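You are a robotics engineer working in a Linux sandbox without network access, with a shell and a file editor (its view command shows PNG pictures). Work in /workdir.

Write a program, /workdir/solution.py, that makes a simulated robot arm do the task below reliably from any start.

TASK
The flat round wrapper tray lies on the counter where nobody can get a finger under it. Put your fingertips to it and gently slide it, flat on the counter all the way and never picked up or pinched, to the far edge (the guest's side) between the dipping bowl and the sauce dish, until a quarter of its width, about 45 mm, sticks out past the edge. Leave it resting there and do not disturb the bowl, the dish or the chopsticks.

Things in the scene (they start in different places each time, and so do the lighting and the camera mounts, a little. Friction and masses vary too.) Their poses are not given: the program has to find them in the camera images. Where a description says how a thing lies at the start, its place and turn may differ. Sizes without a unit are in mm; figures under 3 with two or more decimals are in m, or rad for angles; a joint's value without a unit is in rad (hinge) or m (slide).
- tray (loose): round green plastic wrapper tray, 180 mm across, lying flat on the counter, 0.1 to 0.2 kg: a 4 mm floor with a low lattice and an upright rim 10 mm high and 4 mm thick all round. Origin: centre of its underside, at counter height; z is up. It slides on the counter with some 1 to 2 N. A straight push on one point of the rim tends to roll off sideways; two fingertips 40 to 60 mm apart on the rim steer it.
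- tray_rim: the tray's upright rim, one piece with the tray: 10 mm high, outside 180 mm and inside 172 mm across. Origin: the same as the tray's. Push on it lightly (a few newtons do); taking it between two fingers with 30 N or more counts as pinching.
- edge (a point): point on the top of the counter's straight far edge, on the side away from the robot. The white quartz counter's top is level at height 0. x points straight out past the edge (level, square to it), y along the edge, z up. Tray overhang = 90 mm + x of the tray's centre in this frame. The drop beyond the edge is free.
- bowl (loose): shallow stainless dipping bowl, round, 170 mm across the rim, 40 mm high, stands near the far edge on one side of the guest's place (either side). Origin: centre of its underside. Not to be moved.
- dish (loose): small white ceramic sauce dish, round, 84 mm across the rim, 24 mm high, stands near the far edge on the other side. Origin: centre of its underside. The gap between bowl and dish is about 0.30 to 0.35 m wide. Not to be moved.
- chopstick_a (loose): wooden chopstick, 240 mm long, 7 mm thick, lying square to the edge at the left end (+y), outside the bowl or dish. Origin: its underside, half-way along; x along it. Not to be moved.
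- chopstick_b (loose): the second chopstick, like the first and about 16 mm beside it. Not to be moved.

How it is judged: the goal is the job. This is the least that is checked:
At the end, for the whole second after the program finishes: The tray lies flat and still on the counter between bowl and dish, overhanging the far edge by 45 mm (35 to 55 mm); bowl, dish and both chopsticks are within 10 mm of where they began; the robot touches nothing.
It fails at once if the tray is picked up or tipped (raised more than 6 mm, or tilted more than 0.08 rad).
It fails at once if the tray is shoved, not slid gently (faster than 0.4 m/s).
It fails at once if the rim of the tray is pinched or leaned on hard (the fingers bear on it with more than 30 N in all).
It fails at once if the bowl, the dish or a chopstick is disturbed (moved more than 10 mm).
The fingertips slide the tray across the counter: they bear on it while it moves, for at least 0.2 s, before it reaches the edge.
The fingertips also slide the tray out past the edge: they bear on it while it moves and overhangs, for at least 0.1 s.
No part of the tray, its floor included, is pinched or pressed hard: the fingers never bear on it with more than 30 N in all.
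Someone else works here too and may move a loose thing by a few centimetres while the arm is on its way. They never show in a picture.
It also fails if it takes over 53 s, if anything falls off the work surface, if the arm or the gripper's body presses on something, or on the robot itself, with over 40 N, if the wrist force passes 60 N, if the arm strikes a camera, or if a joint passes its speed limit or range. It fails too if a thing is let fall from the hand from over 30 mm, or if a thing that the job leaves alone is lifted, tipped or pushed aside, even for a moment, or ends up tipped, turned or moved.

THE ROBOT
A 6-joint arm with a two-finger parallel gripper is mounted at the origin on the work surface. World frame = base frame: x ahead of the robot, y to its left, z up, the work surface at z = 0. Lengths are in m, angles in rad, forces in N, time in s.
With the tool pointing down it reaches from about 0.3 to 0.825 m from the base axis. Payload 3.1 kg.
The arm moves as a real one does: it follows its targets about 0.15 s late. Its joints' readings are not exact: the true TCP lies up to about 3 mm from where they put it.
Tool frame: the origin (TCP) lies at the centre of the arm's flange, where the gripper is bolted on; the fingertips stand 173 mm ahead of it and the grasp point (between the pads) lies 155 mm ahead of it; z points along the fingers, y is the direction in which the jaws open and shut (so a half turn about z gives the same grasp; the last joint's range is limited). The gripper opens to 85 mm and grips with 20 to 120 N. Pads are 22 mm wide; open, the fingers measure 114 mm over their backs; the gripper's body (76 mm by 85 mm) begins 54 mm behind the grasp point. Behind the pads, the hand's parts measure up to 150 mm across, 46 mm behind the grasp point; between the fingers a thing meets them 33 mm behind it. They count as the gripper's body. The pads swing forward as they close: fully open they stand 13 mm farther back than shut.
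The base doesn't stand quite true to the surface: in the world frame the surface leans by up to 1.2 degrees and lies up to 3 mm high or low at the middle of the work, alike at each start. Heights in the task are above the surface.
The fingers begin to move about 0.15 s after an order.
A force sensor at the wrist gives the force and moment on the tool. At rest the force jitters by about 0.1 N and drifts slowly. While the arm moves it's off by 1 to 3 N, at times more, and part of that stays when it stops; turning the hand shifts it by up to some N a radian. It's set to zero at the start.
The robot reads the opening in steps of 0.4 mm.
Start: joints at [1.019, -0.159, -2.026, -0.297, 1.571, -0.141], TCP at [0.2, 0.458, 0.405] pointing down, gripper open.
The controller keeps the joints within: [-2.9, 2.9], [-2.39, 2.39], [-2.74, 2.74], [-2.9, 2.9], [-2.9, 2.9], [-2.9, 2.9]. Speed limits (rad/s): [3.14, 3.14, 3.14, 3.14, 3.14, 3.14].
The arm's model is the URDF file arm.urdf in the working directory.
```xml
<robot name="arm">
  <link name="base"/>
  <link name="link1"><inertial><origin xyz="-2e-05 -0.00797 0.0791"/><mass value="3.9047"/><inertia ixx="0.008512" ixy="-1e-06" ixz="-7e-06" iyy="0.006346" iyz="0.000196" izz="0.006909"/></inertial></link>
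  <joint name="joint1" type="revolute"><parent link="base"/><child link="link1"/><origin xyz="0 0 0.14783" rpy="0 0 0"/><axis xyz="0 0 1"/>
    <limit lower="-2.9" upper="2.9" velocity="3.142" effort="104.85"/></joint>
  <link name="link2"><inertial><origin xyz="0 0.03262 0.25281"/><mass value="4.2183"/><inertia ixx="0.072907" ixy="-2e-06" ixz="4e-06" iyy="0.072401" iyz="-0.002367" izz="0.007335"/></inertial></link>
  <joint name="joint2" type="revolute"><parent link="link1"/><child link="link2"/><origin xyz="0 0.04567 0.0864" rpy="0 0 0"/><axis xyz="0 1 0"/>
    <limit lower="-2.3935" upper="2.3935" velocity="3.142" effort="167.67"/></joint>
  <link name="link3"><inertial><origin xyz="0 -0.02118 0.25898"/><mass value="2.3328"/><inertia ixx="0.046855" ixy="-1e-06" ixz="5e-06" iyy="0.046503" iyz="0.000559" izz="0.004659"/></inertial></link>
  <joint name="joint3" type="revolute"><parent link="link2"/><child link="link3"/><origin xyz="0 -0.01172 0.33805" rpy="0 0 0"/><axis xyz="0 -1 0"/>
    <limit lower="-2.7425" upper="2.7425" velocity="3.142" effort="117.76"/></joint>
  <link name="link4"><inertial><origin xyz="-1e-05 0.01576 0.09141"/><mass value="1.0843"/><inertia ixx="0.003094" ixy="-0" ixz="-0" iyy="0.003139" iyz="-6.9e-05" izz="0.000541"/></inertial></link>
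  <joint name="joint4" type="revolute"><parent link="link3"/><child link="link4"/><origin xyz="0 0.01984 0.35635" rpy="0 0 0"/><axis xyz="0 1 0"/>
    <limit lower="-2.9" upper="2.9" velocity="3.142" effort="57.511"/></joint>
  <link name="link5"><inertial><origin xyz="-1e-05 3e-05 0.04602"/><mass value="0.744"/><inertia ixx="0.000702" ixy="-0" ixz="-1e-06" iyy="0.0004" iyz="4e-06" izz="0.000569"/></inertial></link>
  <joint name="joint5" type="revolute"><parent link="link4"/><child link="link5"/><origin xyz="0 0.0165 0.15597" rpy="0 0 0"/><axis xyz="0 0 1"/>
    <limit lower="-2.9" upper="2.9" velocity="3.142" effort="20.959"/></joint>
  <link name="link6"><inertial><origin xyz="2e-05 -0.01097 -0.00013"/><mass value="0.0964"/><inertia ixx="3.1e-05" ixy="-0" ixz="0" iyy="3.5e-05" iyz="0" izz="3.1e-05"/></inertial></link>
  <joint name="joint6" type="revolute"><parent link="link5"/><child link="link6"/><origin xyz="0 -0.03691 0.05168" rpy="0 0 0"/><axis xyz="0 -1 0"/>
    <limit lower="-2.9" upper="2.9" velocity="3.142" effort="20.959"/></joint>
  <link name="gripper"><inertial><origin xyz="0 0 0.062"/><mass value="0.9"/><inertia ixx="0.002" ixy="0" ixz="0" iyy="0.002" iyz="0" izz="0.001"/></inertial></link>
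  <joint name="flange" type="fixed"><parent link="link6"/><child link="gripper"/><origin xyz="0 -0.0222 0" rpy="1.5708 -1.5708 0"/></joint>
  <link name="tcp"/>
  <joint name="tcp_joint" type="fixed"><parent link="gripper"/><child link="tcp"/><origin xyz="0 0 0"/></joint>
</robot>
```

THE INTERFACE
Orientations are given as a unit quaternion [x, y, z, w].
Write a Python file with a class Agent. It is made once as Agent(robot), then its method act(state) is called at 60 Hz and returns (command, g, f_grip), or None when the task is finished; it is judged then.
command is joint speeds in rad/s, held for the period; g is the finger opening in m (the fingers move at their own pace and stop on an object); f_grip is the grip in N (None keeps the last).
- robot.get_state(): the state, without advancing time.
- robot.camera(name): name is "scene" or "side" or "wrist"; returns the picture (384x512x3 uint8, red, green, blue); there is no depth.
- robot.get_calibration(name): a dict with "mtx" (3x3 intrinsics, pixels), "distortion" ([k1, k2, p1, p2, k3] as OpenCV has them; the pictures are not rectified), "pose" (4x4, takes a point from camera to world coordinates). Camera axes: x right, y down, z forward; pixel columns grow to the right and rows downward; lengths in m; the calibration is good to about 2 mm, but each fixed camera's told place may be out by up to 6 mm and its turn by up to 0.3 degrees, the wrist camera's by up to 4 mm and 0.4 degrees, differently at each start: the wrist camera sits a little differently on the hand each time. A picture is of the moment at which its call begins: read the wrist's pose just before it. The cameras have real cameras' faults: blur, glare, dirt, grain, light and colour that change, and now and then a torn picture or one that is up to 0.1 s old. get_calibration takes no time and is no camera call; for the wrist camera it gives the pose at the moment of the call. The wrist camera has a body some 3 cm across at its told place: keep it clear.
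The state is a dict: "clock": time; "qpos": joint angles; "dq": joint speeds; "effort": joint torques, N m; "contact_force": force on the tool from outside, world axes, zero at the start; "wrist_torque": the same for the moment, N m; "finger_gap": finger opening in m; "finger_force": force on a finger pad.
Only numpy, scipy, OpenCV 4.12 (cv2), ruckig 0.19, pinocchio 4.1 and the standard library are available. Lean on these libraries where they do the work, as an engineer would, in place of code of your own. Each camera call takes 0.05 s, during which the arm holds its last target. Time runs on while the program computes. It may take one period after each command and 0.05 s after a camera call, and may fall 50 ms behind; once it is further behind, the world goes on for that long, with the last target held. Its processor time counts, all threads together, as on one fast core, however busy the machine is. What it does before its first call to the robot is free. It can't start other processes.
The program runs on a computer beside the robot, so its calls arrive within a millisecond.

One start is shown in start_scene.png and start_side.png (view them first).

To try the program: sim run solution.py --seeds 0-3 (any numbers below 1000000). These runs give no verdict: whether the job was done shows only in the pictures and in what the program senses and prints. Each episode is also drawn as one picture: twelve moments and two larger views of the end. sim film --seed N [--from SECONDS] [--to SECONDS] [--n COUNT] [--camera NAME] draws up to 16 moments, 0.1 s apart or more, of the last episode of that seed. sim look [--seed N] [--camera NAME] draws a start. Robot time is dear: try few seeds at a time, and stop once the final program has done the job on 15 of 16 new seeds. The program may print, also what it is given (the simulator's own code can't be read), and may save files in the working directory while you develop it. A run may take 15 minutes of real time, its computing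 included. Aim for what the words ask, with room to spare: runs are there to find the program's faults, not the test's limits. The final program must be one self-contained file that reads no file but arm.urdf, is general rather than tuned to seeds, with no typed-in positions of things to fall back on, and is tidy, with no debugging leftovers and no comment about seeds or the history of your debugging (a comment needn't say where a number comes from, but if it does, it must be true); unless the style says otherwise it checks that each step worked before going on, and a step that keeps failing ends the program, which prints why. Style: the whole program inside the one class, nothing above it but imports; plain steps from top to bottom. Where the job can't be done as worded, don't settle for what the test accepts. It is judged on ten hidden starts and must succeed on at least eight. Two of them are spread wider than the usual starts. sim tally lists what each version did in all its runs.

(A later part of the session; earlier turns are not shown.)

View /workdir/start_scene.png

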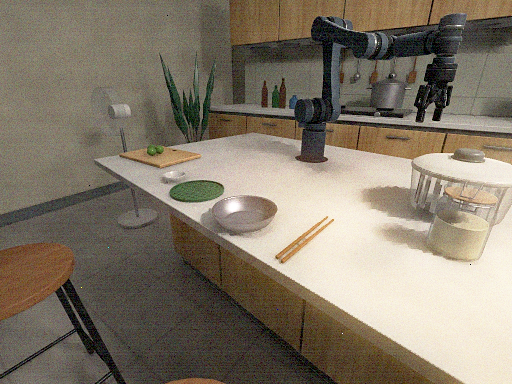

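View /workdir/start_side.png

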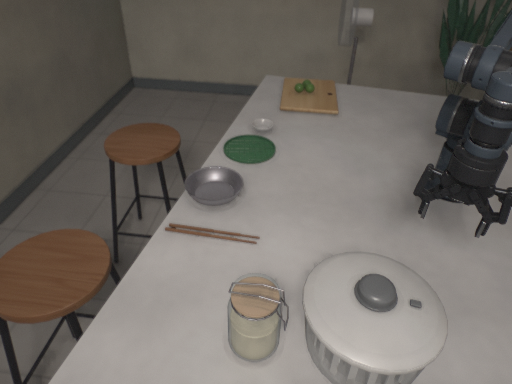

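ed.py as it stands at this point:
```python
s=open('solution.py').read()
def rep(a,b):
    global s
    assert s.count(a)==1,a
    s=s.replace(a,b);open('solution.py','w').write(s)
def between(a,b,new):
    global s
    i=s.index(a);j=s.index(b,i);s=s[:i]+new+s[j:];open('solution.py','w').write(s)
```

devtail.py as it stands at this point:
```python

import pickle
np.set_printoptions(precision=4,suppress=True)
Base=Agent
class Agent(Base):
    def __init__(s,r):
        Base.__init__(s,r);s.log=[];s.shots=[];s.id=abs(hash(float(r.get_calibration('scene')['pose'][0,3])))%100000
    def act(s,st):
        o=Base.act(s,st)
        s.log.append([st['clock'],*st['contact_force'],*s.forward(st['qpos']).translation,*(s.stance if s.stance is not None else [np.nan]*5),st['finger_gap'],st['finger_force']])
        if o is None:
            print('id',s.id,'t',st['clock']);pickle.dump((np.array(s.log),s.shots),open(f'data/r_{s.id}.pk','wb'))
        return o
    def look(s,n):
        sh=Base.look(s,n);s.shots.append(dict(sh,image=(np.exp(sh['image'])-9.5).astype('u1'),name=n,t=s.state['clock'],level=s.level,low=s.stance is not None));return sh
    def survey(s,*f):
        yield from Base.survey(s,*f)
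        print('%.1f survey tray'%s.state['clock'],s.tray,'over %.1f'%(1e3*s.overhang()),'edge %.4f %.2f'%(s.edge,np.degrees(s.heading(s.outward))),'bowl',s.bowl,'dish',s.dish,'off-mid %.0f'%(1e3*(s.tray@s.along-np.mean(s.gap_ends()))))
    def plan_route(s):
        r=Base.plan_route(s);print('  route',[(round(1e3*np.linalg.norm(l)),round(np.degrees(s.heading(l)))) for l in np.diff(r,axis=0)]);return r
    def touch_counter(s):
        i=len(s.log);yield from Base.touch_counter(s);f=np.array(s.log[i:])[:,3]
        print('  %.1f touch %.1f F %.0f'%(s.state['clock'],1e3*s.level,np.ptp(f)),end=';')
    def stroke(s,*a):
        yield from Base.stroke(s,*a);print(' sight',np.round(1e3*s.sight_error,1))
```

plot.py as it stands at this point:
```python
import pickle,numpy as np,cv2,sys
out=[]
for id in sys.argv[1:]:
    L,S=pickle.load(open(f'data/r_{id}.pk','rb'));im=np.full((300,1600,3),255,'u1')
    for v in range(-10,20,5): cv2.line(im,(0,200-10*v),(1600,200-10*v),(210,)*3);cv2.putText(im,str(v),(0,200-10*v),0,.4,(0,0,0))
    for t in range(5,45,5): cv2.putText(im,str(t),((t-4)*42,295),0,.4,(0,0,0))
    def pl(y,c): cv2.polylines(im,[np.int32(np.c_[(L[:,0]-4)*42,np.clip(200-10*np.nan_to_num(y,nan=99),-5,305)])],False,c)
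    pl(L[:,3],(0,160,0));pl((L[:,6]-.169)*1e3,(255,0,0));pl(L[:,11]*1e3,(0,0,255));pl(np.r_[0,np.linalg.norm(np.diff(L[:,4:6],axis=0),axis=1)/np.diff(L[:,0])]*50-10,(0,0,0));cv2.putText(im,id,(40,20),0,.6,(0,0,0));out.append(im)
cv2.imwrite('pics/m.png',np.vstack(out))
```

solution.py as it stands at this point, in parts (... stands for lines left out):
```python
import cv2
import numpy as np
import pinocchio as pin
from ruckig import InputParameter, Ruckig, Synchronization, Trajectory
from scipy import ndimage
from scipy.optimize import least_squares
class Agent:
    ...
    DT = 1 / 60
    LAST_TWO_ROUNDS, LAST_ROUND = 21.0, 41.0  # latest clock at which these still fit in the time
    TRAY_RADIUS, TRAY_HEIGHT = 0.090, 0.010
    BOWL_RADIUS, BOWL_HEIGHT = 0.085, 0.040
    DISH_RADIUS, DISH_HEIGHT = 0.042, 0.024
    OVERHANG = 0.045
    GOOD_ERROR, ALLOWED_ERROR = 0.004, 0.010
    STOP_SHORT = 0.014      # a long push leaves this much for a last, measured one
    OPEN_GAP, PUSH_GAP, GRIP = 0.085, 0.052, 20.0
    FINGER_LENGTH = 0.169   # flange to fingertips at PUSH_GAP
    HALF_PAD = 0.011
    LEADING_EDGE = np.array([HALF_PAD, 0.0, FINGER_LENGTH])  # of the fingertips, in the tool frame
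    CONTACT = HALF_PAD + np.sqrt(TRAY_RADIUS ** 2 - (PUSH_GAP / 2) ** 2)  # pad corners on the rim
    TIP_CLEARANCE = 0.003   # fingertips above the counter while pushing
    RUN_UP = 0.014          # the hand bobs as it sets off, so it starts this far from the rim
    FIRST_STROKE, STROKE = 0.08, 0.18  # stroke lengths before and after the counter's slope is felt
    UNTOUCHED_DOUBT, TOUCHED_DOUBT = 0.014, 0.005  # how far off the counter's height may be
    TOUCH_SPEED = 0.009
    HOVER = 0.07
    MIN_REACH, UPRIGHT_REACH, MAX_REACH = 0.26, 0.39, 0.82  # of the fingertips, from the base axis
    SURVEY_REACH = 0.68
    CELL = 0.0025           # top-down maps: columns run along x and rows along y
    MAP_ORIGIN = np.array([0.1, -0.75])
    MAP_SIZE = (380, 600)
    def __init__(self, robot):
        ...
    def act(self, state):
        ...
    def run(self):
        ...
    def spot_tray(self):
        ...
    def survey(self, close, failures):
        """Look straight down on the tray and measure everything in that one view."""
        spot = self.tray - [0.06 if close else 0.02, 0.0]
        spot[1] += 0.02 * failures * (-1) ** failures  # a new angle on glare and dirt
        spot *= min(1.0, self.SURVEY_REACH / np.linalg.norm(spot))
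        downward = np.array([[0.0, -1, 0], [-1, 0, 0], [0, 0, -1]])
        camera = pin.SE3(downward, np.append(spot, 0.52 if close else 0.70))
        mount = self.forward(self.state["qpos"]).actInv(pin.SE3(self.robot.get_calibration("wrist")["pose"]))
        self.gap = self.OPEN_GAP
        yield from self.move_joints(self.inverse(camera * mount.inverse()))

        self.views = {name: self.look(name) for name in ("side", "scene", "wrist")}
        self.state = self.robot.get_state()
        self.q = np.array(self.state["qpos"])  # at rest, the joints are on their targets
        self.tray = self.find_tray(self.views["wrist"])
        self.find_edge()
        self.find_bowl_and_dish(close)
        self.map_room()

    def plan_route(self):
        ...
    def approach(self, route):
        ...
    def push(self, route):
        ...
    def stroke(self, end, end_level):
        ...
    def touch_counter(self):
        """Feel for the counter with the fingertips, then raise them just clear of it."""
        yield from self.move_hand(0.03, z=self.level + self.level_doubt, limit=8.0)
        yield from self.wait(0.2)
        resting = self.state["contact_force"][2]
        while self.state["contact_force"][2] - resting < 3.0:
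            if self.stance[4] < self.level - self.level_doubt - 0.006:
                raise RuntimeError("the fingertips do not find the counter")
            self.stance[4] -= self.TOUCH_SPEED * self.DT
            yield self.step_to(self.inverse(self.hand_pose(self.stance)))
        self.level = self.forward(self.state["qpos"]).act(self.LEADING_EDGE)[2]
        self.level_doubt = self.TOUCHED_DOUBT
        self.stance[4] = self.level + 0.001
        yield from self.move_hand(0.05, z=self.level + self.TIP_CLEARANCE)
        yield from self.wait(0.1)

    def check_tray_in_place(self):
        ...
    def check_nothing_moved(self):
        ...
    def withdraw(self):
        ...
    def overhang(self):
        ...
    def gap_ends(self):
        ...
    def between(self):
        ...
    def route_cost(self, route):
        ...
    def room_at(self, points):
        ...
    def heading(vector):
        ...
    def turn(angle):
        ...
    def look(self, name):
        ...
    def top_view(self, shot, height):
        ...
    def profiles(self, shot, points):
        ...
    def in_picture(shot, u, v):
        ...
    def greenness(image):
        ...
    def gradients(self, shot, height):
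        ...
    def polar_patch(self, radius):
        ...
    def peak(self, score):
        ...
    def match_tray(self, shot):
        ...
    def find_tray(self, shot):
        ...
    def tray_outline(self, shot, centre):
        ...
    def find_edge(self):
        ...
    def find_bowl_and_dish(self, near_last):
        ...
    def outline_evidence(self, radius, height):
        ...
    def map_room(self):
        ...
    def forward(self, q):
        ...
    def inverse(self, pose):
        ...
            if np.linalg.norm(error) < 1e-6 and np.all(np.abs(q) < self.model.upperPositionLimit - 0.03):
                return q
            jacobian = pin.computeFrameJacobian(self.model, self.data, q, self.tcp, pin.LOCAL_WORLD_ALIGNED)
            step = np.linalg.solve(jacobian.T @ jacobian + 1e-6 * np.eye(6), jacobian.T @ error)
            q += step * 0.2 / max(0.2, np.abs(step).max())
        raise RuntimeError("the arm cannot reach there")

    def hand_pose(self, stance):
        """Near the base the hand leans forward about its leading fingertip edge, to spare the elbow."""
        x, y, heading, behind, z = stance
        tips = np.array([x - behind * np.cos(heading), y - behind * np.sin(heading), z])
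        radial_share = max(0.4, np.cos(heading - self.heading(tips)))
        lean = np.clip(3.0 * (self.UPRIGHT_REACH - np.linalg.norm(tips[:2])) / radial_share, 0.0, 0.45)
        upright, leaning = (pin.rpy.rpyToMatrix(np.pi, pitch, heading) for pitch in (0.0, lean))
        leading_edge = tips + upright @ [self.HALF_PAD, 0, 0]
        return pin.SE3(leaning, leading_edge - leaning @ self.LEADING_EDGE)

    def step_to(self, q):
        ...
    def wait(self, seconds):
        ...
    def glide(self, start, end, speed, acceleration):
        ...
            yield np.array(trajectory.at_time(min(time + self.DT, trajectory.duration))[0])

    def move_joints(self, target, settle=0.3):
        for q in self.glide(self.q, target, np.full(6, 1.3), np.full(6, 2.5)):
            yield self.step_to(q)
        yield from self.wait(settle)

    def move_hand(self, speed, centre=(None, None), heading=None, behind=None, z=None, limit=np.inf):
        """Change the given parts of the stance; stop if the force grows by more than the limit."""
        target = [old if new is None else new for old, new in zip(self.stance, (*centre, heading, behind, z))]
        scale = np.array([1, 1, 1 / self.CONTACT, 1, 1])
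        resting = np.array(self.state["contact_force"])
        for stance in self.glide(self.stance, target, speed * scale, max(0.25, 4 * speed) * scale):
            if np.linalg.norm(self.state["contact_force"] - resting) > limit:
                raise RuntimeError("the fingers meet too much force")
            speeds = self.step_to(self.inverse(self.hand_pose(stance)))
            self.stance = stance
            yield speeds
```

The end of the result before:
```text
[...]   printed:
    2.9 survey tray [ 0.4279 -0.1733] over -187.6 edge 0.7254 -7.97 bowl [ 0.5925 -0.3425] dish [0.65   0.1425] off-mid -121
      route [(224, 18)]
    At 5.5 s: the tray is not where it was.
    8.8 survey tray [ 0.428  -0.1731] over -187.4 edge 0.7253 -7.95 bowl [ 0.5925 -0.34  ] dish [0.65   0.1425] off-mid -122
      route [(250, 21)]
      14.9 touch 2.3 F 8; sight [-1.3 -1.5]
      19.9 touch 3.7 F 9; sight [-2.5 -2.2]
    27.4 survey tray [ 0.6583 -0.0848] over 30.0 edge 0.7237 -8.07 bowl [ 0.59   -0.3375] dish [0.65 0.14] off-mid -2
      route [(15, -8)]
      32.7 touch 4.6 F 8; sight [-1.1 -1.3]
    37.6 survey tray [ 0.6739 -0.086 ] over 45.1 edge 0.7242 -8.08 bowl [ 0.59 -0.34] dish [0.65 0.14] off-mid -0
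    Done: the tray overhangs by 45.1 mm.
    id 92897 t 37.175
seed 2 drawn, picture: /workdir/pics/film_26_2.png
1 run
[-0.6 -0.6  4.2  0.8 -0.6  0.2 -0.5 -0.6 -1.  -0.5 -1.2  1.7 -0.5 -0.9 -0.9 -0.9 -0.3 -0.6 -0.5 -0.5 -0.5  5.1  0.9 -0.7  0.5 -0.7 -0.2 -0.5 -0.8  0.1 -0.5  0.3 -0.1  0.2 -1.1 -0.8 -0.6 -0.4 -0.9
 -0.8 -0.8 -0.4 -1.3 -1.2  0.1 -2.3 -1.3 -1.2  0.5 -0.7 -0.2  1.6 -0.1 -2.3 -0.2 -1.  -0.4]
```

```bash
cd /workdir; python3 - <<'E'
from ed import *
rep("np.clip(3.0 * (self.UPRIGHT","np.clip(3.5 * (self.UPRIGHT")
rep("Look straight down on the tray and measure everything in that one view.","Look straight down on the tray, and find it, the edge and the things to keep clear of.")
rep("        self.stance[4] = self.level + 0.001\n","        self.stance[4] = self.level + 0.001  # take the pressure off at once\n")
E
sed -n 1,215p solution.py; awk 'length>120' solution.py; sim run solution.py --seeds 200-207
```

```text
import cv2
import numpy as np
import pinocchio as pin
from ruckig import InputParameter, Ruckig, Synchronization, Trajectory
from scipy import ndimage
from scipy.optimize import least_squares


class Agent:
    """Slides the tray to the counter's far edge with two spread fingertips.

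    Each round looks down from above, plans a route clear of the other things and pushes
    the tray along it from behind. The job is done when a look finds the overhang right.
    Steps that take time are generators that yield one joint speed command per period.

    A "stance" places the downward hand behind a tray centre:
    [centre x, centre y, heading of the push, distance behind the centre, fingertip z].
    """

    DT = 1 / 60
    LAST_TWO_ROUNDS, LAST_ROUND = 21.0, 41.0  # latest clock at which these still fit in the time

    TRAY_RADIUS, TRAY_HEIGHT = 0.090, 0.010
    BOWL_RADIUS, BOWL_HEIGHT = 0.085, 0.040
    DISH_RADIUS, DISH_HEIGHT = 0.042, 0.024
    OVERHANG = 0.045
    GOOD_ERROR, ALLOWED_ERROR = 0.004, 0.010
    STOP_SHORT = 0.014      # a long push leaves this much for a last, measured one

    OPEN_GAP, PUSH_GAP, GRIP = 0.085, 0.052, 20.0
    FINGER_LENGTH = 0.169   # flange to fingertips at PUSH_GAP
    HALF_PAD = 0.011
    LEADING_EDGE = np.array([HALF_PAD, 0.0, FINGER_LENGTH])  # of the fingertips, in the tool frame
    CONTACT = HALF_PAD + np.sqrt(TRAY_RADIUS ** 2 - (PUSH_GAP / 2) ** 2)  # pad corners on the rim
    TIP_CLEARANCE = 0.003   # fingertips above the counter while pushing
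    RUN_UP = 0.014          # the hand bobs as it sets off, so it starts this far from the rim
    FIRST_STROKE, STROKE = 0.08, 0.18  # stroke lengths before and after the counter's slope is felt
    UNTOUCHED_DOUBT, TOUCHED_DOUBT = 0.014, 0.005  # how far off the counter's height may be
    TOUCH_SPEED = 0.009
    HOVER = 0.07
    MIN_REACH, UPRIGHT_REACH, MAX_REACH = 0.26, 0.39, 0.82  # of the fingertips, from the base axis
    SURVEY_REACH = 0.68

    CELL = 0.0025           # top-down maps: columns run along x and rows along y
    MAP_ORIGIN = np.array([0.1, -0.75])
    MAP_SIZE = (380, 600)

    def __init__(self, robot):
        self.robot = robot
        self.model = pin.buildModelFromUrdf("arm.urdf")
        self.data = self.model.createData()
        self.tcp = self.model.getFrameId("tcp")
        self.grid = self.MAP_ORIGIN + self.CELL * np.dstack(np.meshgrid(*map(np.arange, self.MAP_SIZE)))
        self.state = None
        self.q = None                     # joint targets
        self.gap = self.OPEN_GAP
        self.stance = None
        self.level = 0.0                  # z of the counter where it was last touched
        self.level_doubt = self.UNTOUCHED_DOUBT
        self.sight_error = np.zeros(2)    # seen minus felt tray centre, along and across the push
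        self.views = self.tray = self.bowl = self.dish = self.room = None
        self.outward = self.along = self.edge = None
        self.steps = self.run()

    def act(self, state):
        self.state = state
        speeds = next(self.steps, None)
        return None if speeds is None else (speeds, self.gap, self.GRIP)

    # ---------------------------------------------------------------- the job

    def run(self):
        self.q = np.array(self.state["qpos"])
        failures, pushed = 0, False
        while failures < 4:
            try:
                if not pushed:
                    self.spot_tray()
                yield from self.survey(pushed, failures)

                error = self.overhang() - self.OVERHANG
                late = self.state["clock"] > self.LAST_ROUND
                if late or (self.between() and error > -self.GOOD_ERROR):
                    done = self.between() and abs(error) < self.ALLOWED_ERROR
                    outcome = "Done" if done else "Failed, out of time" if late else "Failed, too far out"
                    print(f"{outcome}: the tray overhangs by {1000 * self.overhang():.1f} mm.")
                    return

                route = self.plan_route()
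                route = yield from self.approach(route)
                yield from self.push(route)
                pushed = True
            except RuntimeError as trouble:
                failures, pushed = failures + 1, False
                self.level_doubt = self.UNTOUCHED_DOUBT
                print(f"At {self.state['clock']:.1f} s: {trouble}.")
            yield from self.withdraw()
        print("Failed: giving up after the troubles above.")

    def spot_tray(self):
        """Find the tray roughly in a fixed camera, to know where to look."""
        score, centre = max((self.match_tray(self.look(name)) for name in ("side", "scene")),
                            key=lambda match: match[0])
        if score > 0.4:
            self.tray = centre
        elif self.tray is None:
            raise RuntimeError("the fixed cameras do not see the tray")

    def survey(self, close, failures):
        """Look straight down on the tray, and find it, the edge and the things to keep clear of."""
        spot = self.tray - [0.06 if close else 0.02, 0.0]
        spot[1] += 0.02 * failures * (-1) ** failures  # a new angle on glare and dirt
        spot *= min(1.0, self.SURVEY_REACH / np.linalg.norm(spot))
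        downward = np.array([[0.0, -1, 0], [-1, 0, 0], [0, 0, -1]])
        camera = pin.SE3(downward, np.append(spot, 0.52 if close else 0.70))
        mount = self.forward(self.state["qpos"]).actInv(pin.SE3(self.robot.get_calibration("wrist")["pose"]))
        self.gap = self.OPEN_GAP
        yield from self.move_joints(self.inverse(camera * mount.inverse()))

        self.views = {name: self.look(name) for name in ("side", "scene", "wrist")}
        self.state = self.robot.get_state()
        self.q = np.array(self.state["qpos"])  # at rest, the joints are on their targets
        self.tray = self.find_tray(self.views["wrist"])
        self.find_edge()
        self.find_bowl_and_dish(close)
        self.map_room()

    def plan_route(self):
        """Choose the tray's route: one or two straight legs, with room for tray and fingers."""
        middle = np.mean(self.gap_ends())
        straight_out = np.array([self.tray, self.tray + (self.OVERHANG - self.overhang()) * self.outward])
        if self.between() and self.overhang() > 0.005 and np.isfinite(self.route_cost(straight_out)):
            return straight_out

        depth = self.edge + self.OVERHANG - self.TRAY_RADIUS
        if self.state["clock"] < self.LAST_TWO_ROUNDS:
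            depth -= self.STOP_SHORT
        goals = [depth * self.outward + (middle + offset) * self.along for offset in np.linspace(-0.04, 0.04, 5)]
        corners = [self.tray + length * self.turn(angle) @ self.outward
                   for angle in np.radians(np.arange(-130, 131, 10)) for length in np.arange(0.03, 0.3, 0.03)]
        routes = [np.array([self.tray, goal]) for goal in goals]
        routes += [np.array([self.tray, corner, goal]) for corner in corners for goal in goals
                   if corner @ self.outward < depth - 0.01]
        costs = [self.route_cost(route) + 1.5 * abs(route[-1] @ self.along - middle) for route in routes]
        if np.isinf(min(costs)):
            raise RuntimeError("there is no clear route to the edge")
        return routes[np.argmin(costs)]

    def approach(self, route):
        """Bring the fingertips low behind the tray. Returns the route as seen from there."""
        heading = self.heading(route[1] - route[0])
        stance = np.array([*route[0], heading, self.CONTACT + 0.02, self.level + self.HOVER])
        self.gap = self.PUSH_GAP
        yield from self.move_joints(self.inverse(self.hand_pose(stance)), settle=0.0)
        self.stance = stance
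        yield from self.move_hand(0.12, z=self.level + self.level_doubt + self.TRAY_HEIGHT + 0.004)
        yield from self.wait(0.1)

        self.check_nothing_moved()
        self.tray = self.find_tray(self.look("wrist")) - self.turn(heading) @ self.sight_error
        if np.linalg.norm(self.tray - route[0]) > 0.018:
            raise RuntimeError("the tray is not where it was")
        yield from self.move_hand(0.05, centre=self.tray, behind=self.CONTACT + self.RUN_UP)
        return route + self.tray - route[0]

    def push(self, route):
        """Push along each leg in strokes, going round behind the tray at a corner."""
        for leg, (start, end) in enumerate(zip(route, route[1:])):
            if leg > 0:
                yield from self.move_hand(0.12, heading=self.heading(end - start), z=self.level + 0.009, limit=15.0)
            heading, length = self.heading(end - start), np.linalg.norm(end - start)
            covered, slope = 0.0, 0.0
            yield from self.touch_counter()
            start_level = self.level
            while covered < length:
                if covered > 0:
                    yield from self.touch_counter()
                    slope = np.clip((self.level - start_level) / covered, -0.025, 0.025)
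                covered += self.STROKE if covered > 0 else self.FIRST_STROKE
                if covered > length - 0.02:
                    covered = length
                yield from self.stroke(start + self.turn(heading) @ [covered, 0], start_level + slope * covered)

    def stroke(self, end, end_level):
        """Meet the rim slowly, slide the tray to the end, check it and back off."""
        self.check_tray_in_place()
        way = end - self.stance[:2]
        seated = self.stance[:2] + way * 0.008 / max(0.008, np.linalg.norm(way))
        yield from self.move_hand(0.02, centre=seated, behind=self.CONTACT, limit=15.0)
        yield from self.move_hand(0.06, centre=end, z=end_level + self.TIP_CLEARANCE, limit=15.0)
        self.level = end_level
        yield from self.wait(0.35)
        self.sight_error = self.check_tray_in_place()  # it touches both fingertips, so this is the camera's error
        yield from self.move_hand(0.06, behind=self.CONTACT + self.RUN_UP, z=self.level + 0.006)

    def touch_counter(self):
        """Feel for the counter with the fingertips, then raise them just clear of it."""
        yield from self.move_hand(0.03, z=self.level + self.level_doubt, limit=8.0)
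        yield from self.wait(0.2)
        resting = self.state["contact_force"][2]
        while self.state["contact_force"][2] - resting < 3.0:
            if self.stance[4] < self.level - self.level_doubt - 0.006:
                raise RuntimeError("the fingertips do not find the counter")
            self.stance[4] -= self.TOUCH_SPEED * self.DT
            yield self.step_to(self.inverse(self.hand_pose(self.stance)))
        self.level = self.forward(self.state["qpos"]).act(self.LEADING_EDGE)[2]
        self.level_doubt = self.TOUCHED_DOUBT
        self.stance[4] = self.level + 0.001  # take the pressure off at once
        yield from self.move_hand(0.05, z=self.level + self.TIP_CLEARANCE)
        yield from self.wait(0.1)

    def check_tray_in_place(self):
        """The tray must be seen where the stance has it. Returns its offset along and across the push."""
        self.tray = self.find_tray(self.look("wrist"))
        offset = self.turn(self.stance[2]).T @ (self.tray - self.stance[:2])
seed 200: ran (30.73 s, 1.1 s of it while the program computed)
  peaks (forces smoothed over 0.04 s; joint_speed as a share of its limit): {'wrist_N': 10.4, 'joint_speed': 0.43}
  printed:
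    Done: the tray overhangs by 45.4 mm.
seed 201: ran (31.34 s, 1.18 s of it while the program computed)
  peaks (forces smoothed over 0.04 s; joint_speed as a share of its limit): {'wrist_N': 10.6, 'joint_speed': 0.43}
  printed:
    Done: the tray overhangs by 45.7 mm.
seed 202: ran (32.07 s, 1.21 s of it while the program computed)
  peaks (forces smoothed over 0.04 s; joint_speed as a share of its limit): {'wrist_N': 11.93, 'joint_speed': 0.42}
  printed:
    Done: the tray overhangs by 44.4 mm.
seed 203: stopped at 11.18 s: the force at the wrist passed 60 N (11.18 s, 0.51 s of it while the program computed)
  peaks (forces smoothed over 0.04 s; joint_speed as a share of its limit): {'wrist_N': 60.48, 'joint_speed': 0.45}
  printed:
    At 11.1 s: the fingers meet too much force.
seed 204: ran (31.88 s, 1.12 s of it while the program computed)
  peaks (forces smoothed over 0.04 s; joint_speed as a share of its limit): {'wrist_N': 11.04, 'joint_speed': 0.43}
  printed:
    Done: the tray overhangs by 43.8 mm.
seed 205: ran (37.71 s, 1.18 s of it while the program computed)
  peaks (forces smoothed over 0.04 s; joint_speed as a share of its limit): {'wrist_N': 10.8, 'joint_speed': 0.44}
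  printed:
    Done: the tray overhangs by 45.9 mm.
seed 206: ran (26.22 s, 1.13 s of it while the program computed)
  peaks (forces smoothed over 0.04 s; joint_speed as a share of its limit): {'wrist_N': 9.52, 'joint_speed': 0.42}
  printed:
    Done: the tray overhangs by 44.0 mm.
seed 207: stopped at 11.10 s: the force at the wrist passed 60 N (11.1 s, 0.52 s of it while the program computed)
  peaks (forces smoothed over 0.04 s; joint_speed as a share of its limit): {'wrist_N': 61.34, 'joint_speed': 0.45}
  printed:
    At 11.1 s: the fingers meet too much force.
seed 200 drawn, picture: /workdir/pics/film_34_200.png
seed 201 drawn, picture: /workdir/pics/film_34_201.png
seed 202 drawn, picture: /workdir/pics/film_34_202.png
seed 203 drawn, picture: /workdir/pics/film_34_203.png
seed 204 drawn, picture: /workdir/pics/film_34_204.png
seed 205 drawn, picture: /workdir/pics/film_34_205.png
seed 206 drawn, picture: /workdir/pics/film_34_206.png
seed 207 drawn, picture: /workdir/pics/film_34_207.png
8 run
```

View /workdir/pics/film_34_203.png

```bash
cd /workdir; cat solution.py devtail.py > dev2.py; cat >> dev2.py <<'E'
B2=Agent
class Agent(B2):
    k=0
    def act(s,st):
        o=B2.act(s,st);s.k+=1
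        if st['clock']>8.3 and s.stance is not None and (s.k%6==0 or st['clock']>10.85):
            with np.printoptions(precision=1,suppress=True,linewidth=200):print('%.2f'%st['clock'],st['contact_force'],1e3*s.forward(st['qpos']).act(s.LEADING_EDGE),'%.1f %.1f'%(1e3*s.stance[4],st['finger_force']),1e3*(st['qpos']-s.q)[1:4],1e3*s.q[1:4])
        return o if st['clock']<11.5 else None
E
sim run dev2.py --seeds 203
```

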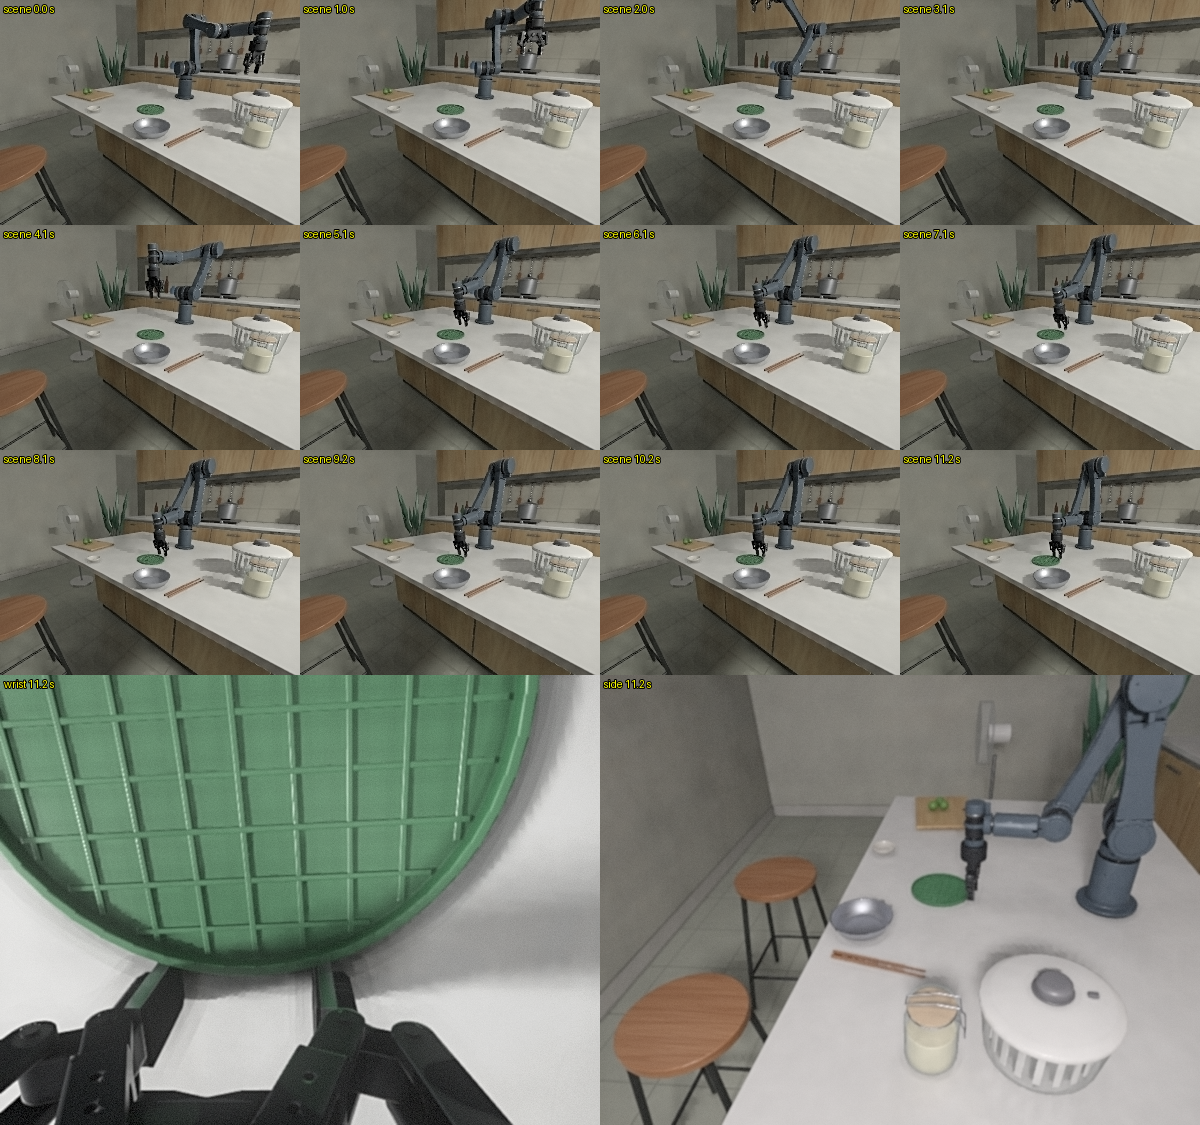

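```text
seed 203: stopped at 11.16 s: the force at the wrist passed 60 N (11.16 s, 0.48 s of it while the program computed)
  peaks (forces smoothed over 0.04 s; joint_speed as a share of its limit): {'wrist_N': 60.91, 'joint_speed': 0.45}
  printed:
    2.7 survey tray [ 0.4363 -0.0342] over -236.8 edge 0.7645 -4.97 bowl [0.68   0.1525] dish [ 0.6775 -0.295 ] off-mid 37
      route [(270, -13)]
    8.37 [-0.1  2.8 -0.1] [335.9 -13.1   4. ] 2.4 0.0 [-7.3  1.2  8.2] [  -87.8 -2641.   -751.4]
    8.47 [ 0.   2.8 -0. ] [335.9 -13.1   3.1] 1.5 0.0 [-7.4  1.2  8.2] [  -83.2 -2641.6  -756.6]
    8.57 [0.  2.8 0.1] [335.9 -13.1   2.2] 0.6 0.0 [-7.4  1.1  8.3] [  -78.5 -2642.2  -761.9]
    8.67 [0.2 2.8 0.3] [335.9 -13.1   1.3] -0.3 0.0 [-7.4  1.1  8.3] [  -73.8 -2642.8  -767.1]
    8.77 [ 0.1  2.6 -0.3] [335.9 -13.1   0.4] -1.2 0.0 [-7.5  1.1  8.3] [  -69.2 -2643.4  -772.4]
    8.87 [-3.8  4.5  9.1] [336.1 -13.2  -0.2] 1.2 5.0 [  8.3  -0.7 -10. ] [  -81.1 -2641.8  -758.9]
    8.97 [-3.3  3.8  5.2] [336.1 -13.2  -0.1] 2.3 2.7 [ 13.5  -1.6 -16.5] [  -87.  -2641.1  -752.3]
    9.07 [0.  3.1 0.1] [335.5 -13.    0.4] 3.0 0.0 [ 12.7  -2.1 -14.1] [  -90.7 -2640.6  -748. ]
    9.17 [-0.2  2.8 -0.4] [334.9 -12.8   1.1] 3.0 0.0 [ 6.8 -2.1 -6.8] [  -90.8 -2640.5  -748. ]
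      9.2 touch 0.0 F 10;9.42 [-0.2  2.9 -0.2] [334.7 -12.8   2.1] 3.0 0.0 [ 0.6 -2.1  0. ] [  -90.2 -2640.6  -749.3]
    9.52 [ 0.1  2.9 -0.1] [334.7 -12.8   2.2] 3.0 0.0 [-6.6 -1.5 15.5] [  -83.3 -2641.2  -764.7]
    9.62 [-0.5  2.8 -1.1] [335.6 -12.8   2.6] 3.0 0.0 [-16.1  -0.9  33.4] [  -73.4 -2642.   -786.4]
    9.72 [-0.2  3.4 -0.5] [339.2 -13.7   3.6] 3.0 0.0 [-19.7  -0.1  36.2] [  -63.1 -2642.6  -808.4]
    9.82 [ 0.4  3.  -0.7] [342.5 -14.6   3.7] 3.0 0.0 [-19.7   0.5  36.7] [  -52.6 -2643.2  -830.6]
    9.92 [ 0.5  2.9 -0.5] [345.8 -15.3   3.6] 3.0 0.0 [-19.    1.   36.6] [  -41.7 -2643.6  -852.9]
    10.02 [-0.1  2.7 -0.3] [349.1 -16.    3.5] 3.0 0.2 [-18.6   1.4  36.4] [  -30.6 -2643.9  -875.5]
    10.12 [-0.5  3.  -0.8] [352.3 -16.8   3.5] 3.0 0.2 [-17.8   1.6  35.1] [  -19.8 -2644.1  -896.8]
    10.22 [ 0.2  2.4 -0.8] [355.3 -17.6   3.5] 3.0 0.1 [-10.1   1.6  20.1] [  -16.5 -2644.2  -903.4]
    10.32 [-0.3  2.8 -0.2] [357.1 -17.9   3.5] 3.0 0.2 [-4.2  1.7  8.7] [  -15.5 -2644.2  -905.2]
    10.42 [-0.6  2.5 -0.4] [358.  -18.1   3.6] 3.0 0.1 [-9.2  1.7 18. ] [   -7.5 -2644.2  -920.8]
    10.52 [-0.4  2.9 -0.8] [359.6 -18.5   3.7] 3.0 0.1 [-21.6   1.6  40.9] [   10.5 -2644.1  -955. ]
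    10.62 [-0.7  2.6 -1.1] [363.  -19.4   3.7] 3.0 0.1 [-33.   1.  61.] [   34.8 -2643.5 -1000.1]
    10.72 [-0.2  3.5  0.1] [367.8 -20.5   3.6] 3.0 0.2 [-38.5  -0.   69.6] [   60.5 -2642.4 -1046.2]
    10.82 [0.1 2.9 0.1] [373.  -21.7   3.3] 3.0 0.2 [-41.3  -1.7  72.8] [   87.1 -2640.7 -1092.7]
    10.87 [-0.5  2.2  0.3] [375.6 -22.3   3.1] 3.0 0.2 [-42.3  -2.7  73.5] [  100.8 -2639.6 -1116.1]
    10.88 [-0.2  2.6  0.5] [376.5 -22.5   3. ] 3.0 0.2 [-42.6  -3.1  73.7] [  105.4 -2639.2 -1123.9]
    10.90 [-0.2  3.3  0.7] [377.3 -22.7   2.9] 3.0 0.2 [-42.8  -3.5  73.9] [  110.  -2638.8 -1131.7]
    10.92 [-0.4  2.8  0.5] [378.2 -22.9   2.8] 3.0 0.2 [-43.1  -4.   74.1] [  114.7 -2638.3 -1139.5]
    10.93 [-1.   3.2  0.7] [379.  -23.    2.7] 3.0 0.2 [-43.4  -4.4  74.2] [  119.4 -2637.9 -1147.3]
    10.95 [-1.4  3.1  0.3] [379.8 -23.2   2.6] 3.0 0.2 [-43.6  -4.8  74.3] [  124.  -2637.4 -1155.1]
    10.97 [-1.   2.7  0.1] [380.7 -23.4   2.5] 3.0 0.2 [-43.9  -5.3  74.4] [  128.8 -2636.9 -1163. ]
    10.98 [-0.7  2.5  0.4] [381.5 -23.6   2.4] 3.0 0.2 [-44.1  -5.8  74.5] [  133.5 -2636.4 -1170.8]
    11.00 [-0.3  2.7  0.4] [382.3 -23.8   2.2] 3.0 0.2 [-44.3  -6.3  74.6] [  138.3 -2635.9 -1178.6]
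    11.02 [-0.3  2.7 -0.1] [383.1 -24.    2.1] 3.0 0.2 [-44.5  -6.9  74.7] [  143.  -2635.4 -1186.4]
    11.03 [-0.4  3.1  0.5] [383.9 -24.2   2. ] 3.0 0.2 [-44.8  -7.4  74.7] [  147.9 -2634.8 -1194.3]
    11.05 [ 0.1  3.2 -0.2] [384.6 -24.3   1.8] 3.0 0.2 [-45.   -8.   74.8] [  152.7 -2634.2 -1202.1]
    11.07 [-0.4  3.1  0.4] [385.4 -24.5   1.7] 3.0 0.5 [-45.2  -8.6  74.8] [  157.5 -2633.6 -1209.9]
    11.08 [-4.8  3.8  5. ] [386.1 -24.7   1.5] 3.0 2.7 [-45.5  -9.3  74.9] [  162.4 -2633.  -1217.8]
    At 11.1 s: the fingers meet too much force.
    11.10 [-12.7   6.   14.2] [386.7 -24.9   1.4] 3.0 7.2 [-41.1  -9.5  67.3] [  162.4 -2633.  -1217.8]
    11.12 [-26.    9.1  29.1] [387.2 -25.1   1.2] 3.0 14.7 [-36.8 -10.   59.7] [  162.3 -2633.  -1217.7]
    11.13 [-51.1  12.6  58.2] [387.4 -25.1   0.9] 3.0 29.7 [-33.  -11.1  52.1] [  162.1 -2633.  -1217.4]
    11.15 [-73.8  12.5  80.3] [387.5 -25.    0.8] 3.0 40.7 [-29.5 -12.2  44.6] [  161.8 -2633.1 -1216.8]
seed 203 drawn, picture: /workdir/pics/film_35_203.png
1 run
```

```bash
cd /workdir; python3 - <<'E'
import pickle,glob,numpy as np
np.set_printoptions(precision=2,suppress=True,linewidth=200)
T=[]
for f in sorted(glob.glob('data/r_*')):
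    if '92897' in f:continue
    L,S=pickle.load(open(f,'rb'));dz=np.diff(L[:,11])
    for i in np.where((dz[1:]>.001)&(abs(dz[:-1]+.00014)<3e-5))[0]+2:T.append([*L[i,4:6],1,1e3*(L[i,6]-.169)])
    m=np.r_[False,np.linalg.norm(np.diff(L[:,7:9],axis=0),axis=1)>.0004]&(L[:,10]<.098)
    from scipy import ndimage as N
    lab,n=N.label(m)
    print(f,[('r%.2f sag %.1f F %.1f'%(np.linalg.norm(L[lab==k][0,4:6]),1e3*(L[lab==k,11]-L[lab==k,6]+.169).max(),np.linalg.norm(L[lab==k,1:4]-L[lab==k,1:4][0],axis=1).max())) for k in range(1,n+1) if (lab==k).sum()>20])
T=np.array(T);p=np.linalg.lstsq(T[:,:3],T[:,3],rcond=None)[0];print(p,T[:,:3]@p-T[:,3])
for x,y,z,l in((.336,-.013,0,.22),(.334,-.209,2.3,.45),(.409,-.18,3.7,.18)):d=p@[x,y,1]-z;print(d,d/np.sin(l))
E
```

```text
data/r_10145.pk ['r0.55 sag 0.0 F 1.0', 'r0.63 sag 0.0 F 1.3']
data/r_129.pk ['r0.47 sag -0.0 F 1.3', 'r0.54 sag 0.0 F 1.3']
data/r_13089.pk ['r0.56 sag -0.1 F 2.0', 'r0.44 sag -0.1 F 1.1', 'r0.47 sag 1.1 F 1.6', 'r0.52 sag 1.7 F 1.7', 'r0.57 sag 1.7 F 3.6']
data/r_1633.pk ['r0.52 sag -0.1 F 1.4', 'r0.58 sag 0.2 F 1.7']
data/r_16993.pk ['r0.47 sag -0.0 F 0.8', 'r0.46 sag -0.0 F 1.4']
data/r_19009.pk ['r0.50 sag -0.0 F 1.3', 'r0.56 sag 0.2 F 1.1']
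data/r_50529.pk ['r0.42 sag -0.0 F 1.3', 'r0.46 sag 0.0 F 1.4']
data/r_68961.pk ['r0.49 sag -0.0 F 1.0', 'r0.56 sag 0.1 F 1.0']
data/r_69281.pk ['r0.40 sag -0.0 F 1.3', 'r0.48 sag 0.1 F 1.3']
data/r_71169.pk ['r0.54 sag -0.0 F 1.4', 'r0.57 sag 1.9 F 3.1']
data/r_82881.pk ['r0.58 sag 0.0 F 1.4']
data/r_90113.pk ['r0.40 sag 0.0 F 1.9', 'r0.47 sag 0.1 F 1.3']
[ 11.33 -13.14  -2.47] [-0.01 -0.2   0.   -0.07 -0.07  0.01 -0.46 -0.07 -0.06 -0.06 -0.08 -0.14  0.13  0.14  0.01  0.36  0.12  0.04  0.04  0.15  0.16  0.04 -0.18 -0.11 -0.1  -0.03 -0.06 -0.06  0.02  0.14  0.08 -0.02  0.3
  0.27  0.03 -0.11 -0.14 -0.05  0.1   0.03 -0.09]
1.509214998059183 6.915720133466543
1.7625841798547812 4.052238721526036
0.8314227262751812 4.644052434273702
```

```bash
cd /workdir; python3 - <<'E'
from ed import *
rep("distance behind the centre, fingertip z].","distance behind the centre, fingertip z, forward lean].")
between("    HALF_PAD = 0.011","    RUN_UP =","""    HALF_PAD = 0.011
    LEADING_EDGE = np.array([0.006, 0.0, FINGER_LENGTH])  # where leaning fingertips meet the counter, tool frame
    CONTACT = HALF_PAD + np.sqrt(TRAY_RADIUS ** 2 - (PUSH_GAP / 2) ** 2)  # pad corners on the rim
    TIP_CLEARANCE = 0.004   # fingertips above the counter while pushing
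    TURN_CLEARANCE = 0.012  # and while the hand turns or changes its lean
""")
rep("FIRST_STROKE, STROKE = 0.08, 0.18","FIRST_STROKE, STROKE = 0.075, 0.16")
rep("    TOUCH_SPEED = 0.009\n","    TOUCH_SPEED, PUSH_SPEED = 0.009, 0.05\n")
rep("self.level + self.HOVER])\n","self.level + self.HOVER, 0.0])\n        stance[5] = self.lean_needed(stance)\n")
between("            if leg > 0:","    def stroke(",'''            heading, length = self.heading(end - start), np.linalg.norm(end - start)
            if leg > 0:
                yield from self.move_hand(0.1, heading=heading, limit=10.0)
            covered, touches = 0.0, []
            while covered < length:
                ahead = covered + (self.STROKE if touches else self.FIRST_STROKE)
                ahead = length if ahead > length - 0.012 else ahead
                stop = start + self.turn(heading) @ [ahead, 0]
                # The joints lag unevenly while the lean changes, so it is held through a stroke.
                lean = max(map(self.lean_needed, np.linspace(self.stance, [*stop, *self.stance[2:]], 5)))
                yield from self.move_hand(0.04, lean=lean, limit=10.0)
                yield from self.touch_counter()
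                touches.append((covered, self.level))
                slope = np.polyfit(*zip(*touches), 1)[0] if len(touches) > 1 else 0.0
                yield from self.stroke(stop, self.level + np.clip(slope, -0.021, 0.021) * (ahead - covered))
                covered = ahead

''')
rep("self.move_hand(0.06, centre=end, z=end_level + self.TIP_CLEARANCE, limit=15.0)","self.move_hand(self.PUSH_SPEED, centre=end, z=end_level + self.TIP_CLEARANCE, limit=6.0)")
rep("        yield from self.move_hand(0.06, behind=self.CONTACT + self.RUN_UP, z=self.level + 0.006)\n","""        yield from self.move_hand(0.06, behind=self.CONTACT + self.RUN_UP, z=self.stance[4] + 0.003)
        yield from self.move_hand(0.1, z=self.level + self.TURN_CLEARANCE)
""")
between("    def hand_pose(","    def wait(",'''    def lean_needed(self, stance):
        """Near the base the hand must lean forward, or the elbow would run out of range."""
        tips = stance[:2] - self.turn(stance[2]) @ [stance[3], 0]
        radial_share = max(0.4, np.cos(stance[2] - self.heading(tips)))
        return np.clip(3.5 * (self.UPRIGHT_REACH - np.linalg.norm(tips)) / radial_share, 0.0, 0.45)

    def hand_pose(self, stance):
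        heading, behind, z, lean = stance[2:]
        rotation = pin.rpy.rpyToMatrix(np.pi, max(lean, self.lean_needed(stance)), heading)
        leading_edge = stance[:2] + self.turn(heading) @ [self.LEADING_EDGE[0] - behind, 0]
        return pin.SE3(rotation, np.append(leading_edge, z) - rotation @ self.LEADING_EDGE)

    def step_to(self, q):
        speeds = np.clip((q - self.q) / self.DT, -2.5, 2.5)
        self.q = self.q + speeds * self.DT
        return speeds

''')
rep("z=None, limit=np.inf","z=None, lean=None, limit=np.inf")
rep("stop if the force grows","recoil if the force grows")
rep("heading, behind, z))]","heading, behind, z, lean))]")
rep("1 / self.CONTACT, 1, 1])","1 / self.CONTACT, 1, 1, 1 / self.CONTACT])")
rep('''        for stance in self.glide(''','''        trail = [self.stance]
        for stance in self.glide(''')
rep('''                raise RuntimeError("the fingers meet too much force")''','''                self.stance = trail[-15:][0] + [0, 0, 0, 0, 0.004, 0]  # back past the arm's lag, and up
                yield self.step_to(self.inverse(self.hand_pose(self.stance)))
                raise RuntimeError("the fingers meet too much force")''')
rep('''            self.stance = stance
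            yield speeds''','''            self.stance = stance
            trail.append(stance)
            yield speeds''')
t=open('devtail.py').read().replace("*s.forward(st['qpos']).translation","*(s.forward(st['qpos']).act(s.LEADING_EDGE)+[0,0,.169])").replace("*(s.stance if","*(s.stance[:5] if").replace("'  %.1f touch %.1f F %.0f'%(s.state['clock'],1e3*s.level,","'  %.1f lean %.2f touch %.1f (plane %.1f) F %.0f'%(s.state['clock'],s.stance[5],1e3*s.level,11.33*s.log[-1][4]-13.14*s.log[-1][5]-2.47,")
open('devtail.py','w').write(t)
t=open('plot.py').read().replace("pl((L[:,6]-.169)*1e3,","P=11.33*L[:,4]-13.14*L[:,5]-2.47;pl((L[:,6]-.169)*1e3-P,").replace("L[:,11]*1e3,","L[:,11]*1e3-P,");open('plot.py','w').write(t)
E
cat solution.py devtail.py > dev.py; sim run dev.py --seeds 203,207,1 | tee o.txt; python3 plot.py $(awk '$1=="id"{print $2}' o.txt)
```

View /workdir/pics/m.png

```text
seed 203: ran (47.73 s, 1.48 s of it while the program computed)
  peaks (forces smoothed over 0.04 s; joint_speed as a share of its limit): {'wrist_N': 14.95, 'joint_speed': 0.45}
  printed:
    2.7 survey tray [ 0.4363 -0.0342] over -236.8 edge 0.7645 -4.97 bowl [0.68   0.1525] dish [ 0.6775 -0.295 ] off-mid 37
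      route [(270, -13)]
      9.4 lean 0.23 touch 1.2 (plane 1.4) F 9; sight [ 1.8 -1.1]
      16.0 lean 0.00 touch 2.2 (plane 2.5) F 16; sight [-0.6 -1.2]
      23.6 lean 0.00 touch 4.6 (plane 4.7) F 9; sight [-0.4 -1.8]
    29.2 survey tray [ 0.6979 -0.096 ] over 31.2 edge 0.7625 -5.05 bowl [0.6825 0.1475] dish [ 0.675 -0.295] off-mid 1
      route [(14, -5)]
    At 31.4 s: the dish has been moved.
    34.5 survey tray [ 0.6989 -0.0962] over 31.4 edge 0.7632 -5.07 bowl [0.6825 0.15  ] dish [ 0.675 -0.295] off-mid -0
      route [(14, -5)]
      40.9 lean 0.00 touch 5.3 (plane 5.4) F 9; sight [-0.3 -2. ]
    46.1 survey tray [ 0.7109 -0.0973] over 44.2 edge 0.7625 -5.05 bowl [0.6825 0.145 ] dish [ 0.675 -0.295] off-mid 2
    Done: the tray overhangs by 44.2 mm.
    id 7809 t 45.6417
seed 207: ran (36.01 s, 1.27 s of it while the program computed)
  peaks (forces smoothed over 0.04 s; joint_speed as a share of its limit): {'wrist_N': 12.06, 'joint_speed': 0.45}
  printed:
    2.5 survey tray [0.4309 0.0391] over -206.0 edge 0.7279 1.96 bowl [0.615 0.265] dish [ 0.6675 -0.195 ] off-mid 33
      route [(239, -6)]
      9.4 lean 0.24 touch 0.5 (plane 0.6) F 8; sight [5.5 1.6]
      16.1 lean 0.00 touch 1.3 (plane 1.6) F 14; sight [4.1 1.8]
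    24.3 survey tray [0.6729 0.0153] over 36.9 edge 0.7262 1.83 bowl [0.615  0.2625] dish [ 0.665  -0.1975] off-mid 3
      route [(8, 2)]
      29.4 lean 0.00 touch 3.7 (plane 3.8) F 9; sight [4.8 0.4]
    34.3 survey tray [0.6817 0.0145] over 45.7 edge 0.7261 1.80 bowl [0.615  0.2625] dish [ 0.665 -0.195] off-mid 1
    Done: the tray overhangs by 45.7 mm.
    id 85729 t 33.8583
seed 1: ran (41.98 s, 1.12 s of it while the program computed)
  peaks (forces smoothed over 0.04 s; joint_speed as a share of its limit): {'wrist_N': 10.42, 'joint_speed': 0.41}
  printed:
    2.2 survey tray [0.443  0.2709] over -181.7 edge 0.7549 9.96 bowl [0.5975 0.395 ] dish [ 0.6375 -0.0225] off-mid 135
      route [(60, -80), (233, -14)]
      9.4 lean 0.00 touch -2.1 (plane -2.5) F 9; sight [0.2 4.6]
      16.5 lean 0.00 touch -1.5 (plane -1.5) F 14; sight [-0.9  2.1]
      22.3 lean 0.00 touch -0.5 (plane -0.5) F 11; sight [-0.9  1.8]
    30.3 survey tray [0.6834 0.1561] over 35.3 edge 0.7548 9.84 bowl [0.6  0.39] dish [ 0.635 -0.025] off-mid -16
      route [(10, 10)]
      35.3 lean 0.00 touch 2.4 (plane 2.3) F 9; sight [-0.5  2.2]
    40.4 survey tray [0.6933 0.1583] over 45.5 edge 0.7547 9.80 bowl [0.6025 0.39  ] dish [ 0.635 -0.025] off-mid -15
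    Done: the tray overhangs by 45.5 mm.
    id 13089 t 39.9
seed 1 drawn, picture: /workdir/pics/film_38_1.png
seed 203 drawn, picture: /workdir/pics/film_38_203.png
seed 207 drawn, picture: /workdir/pics/film_38_207.png
3 run
```

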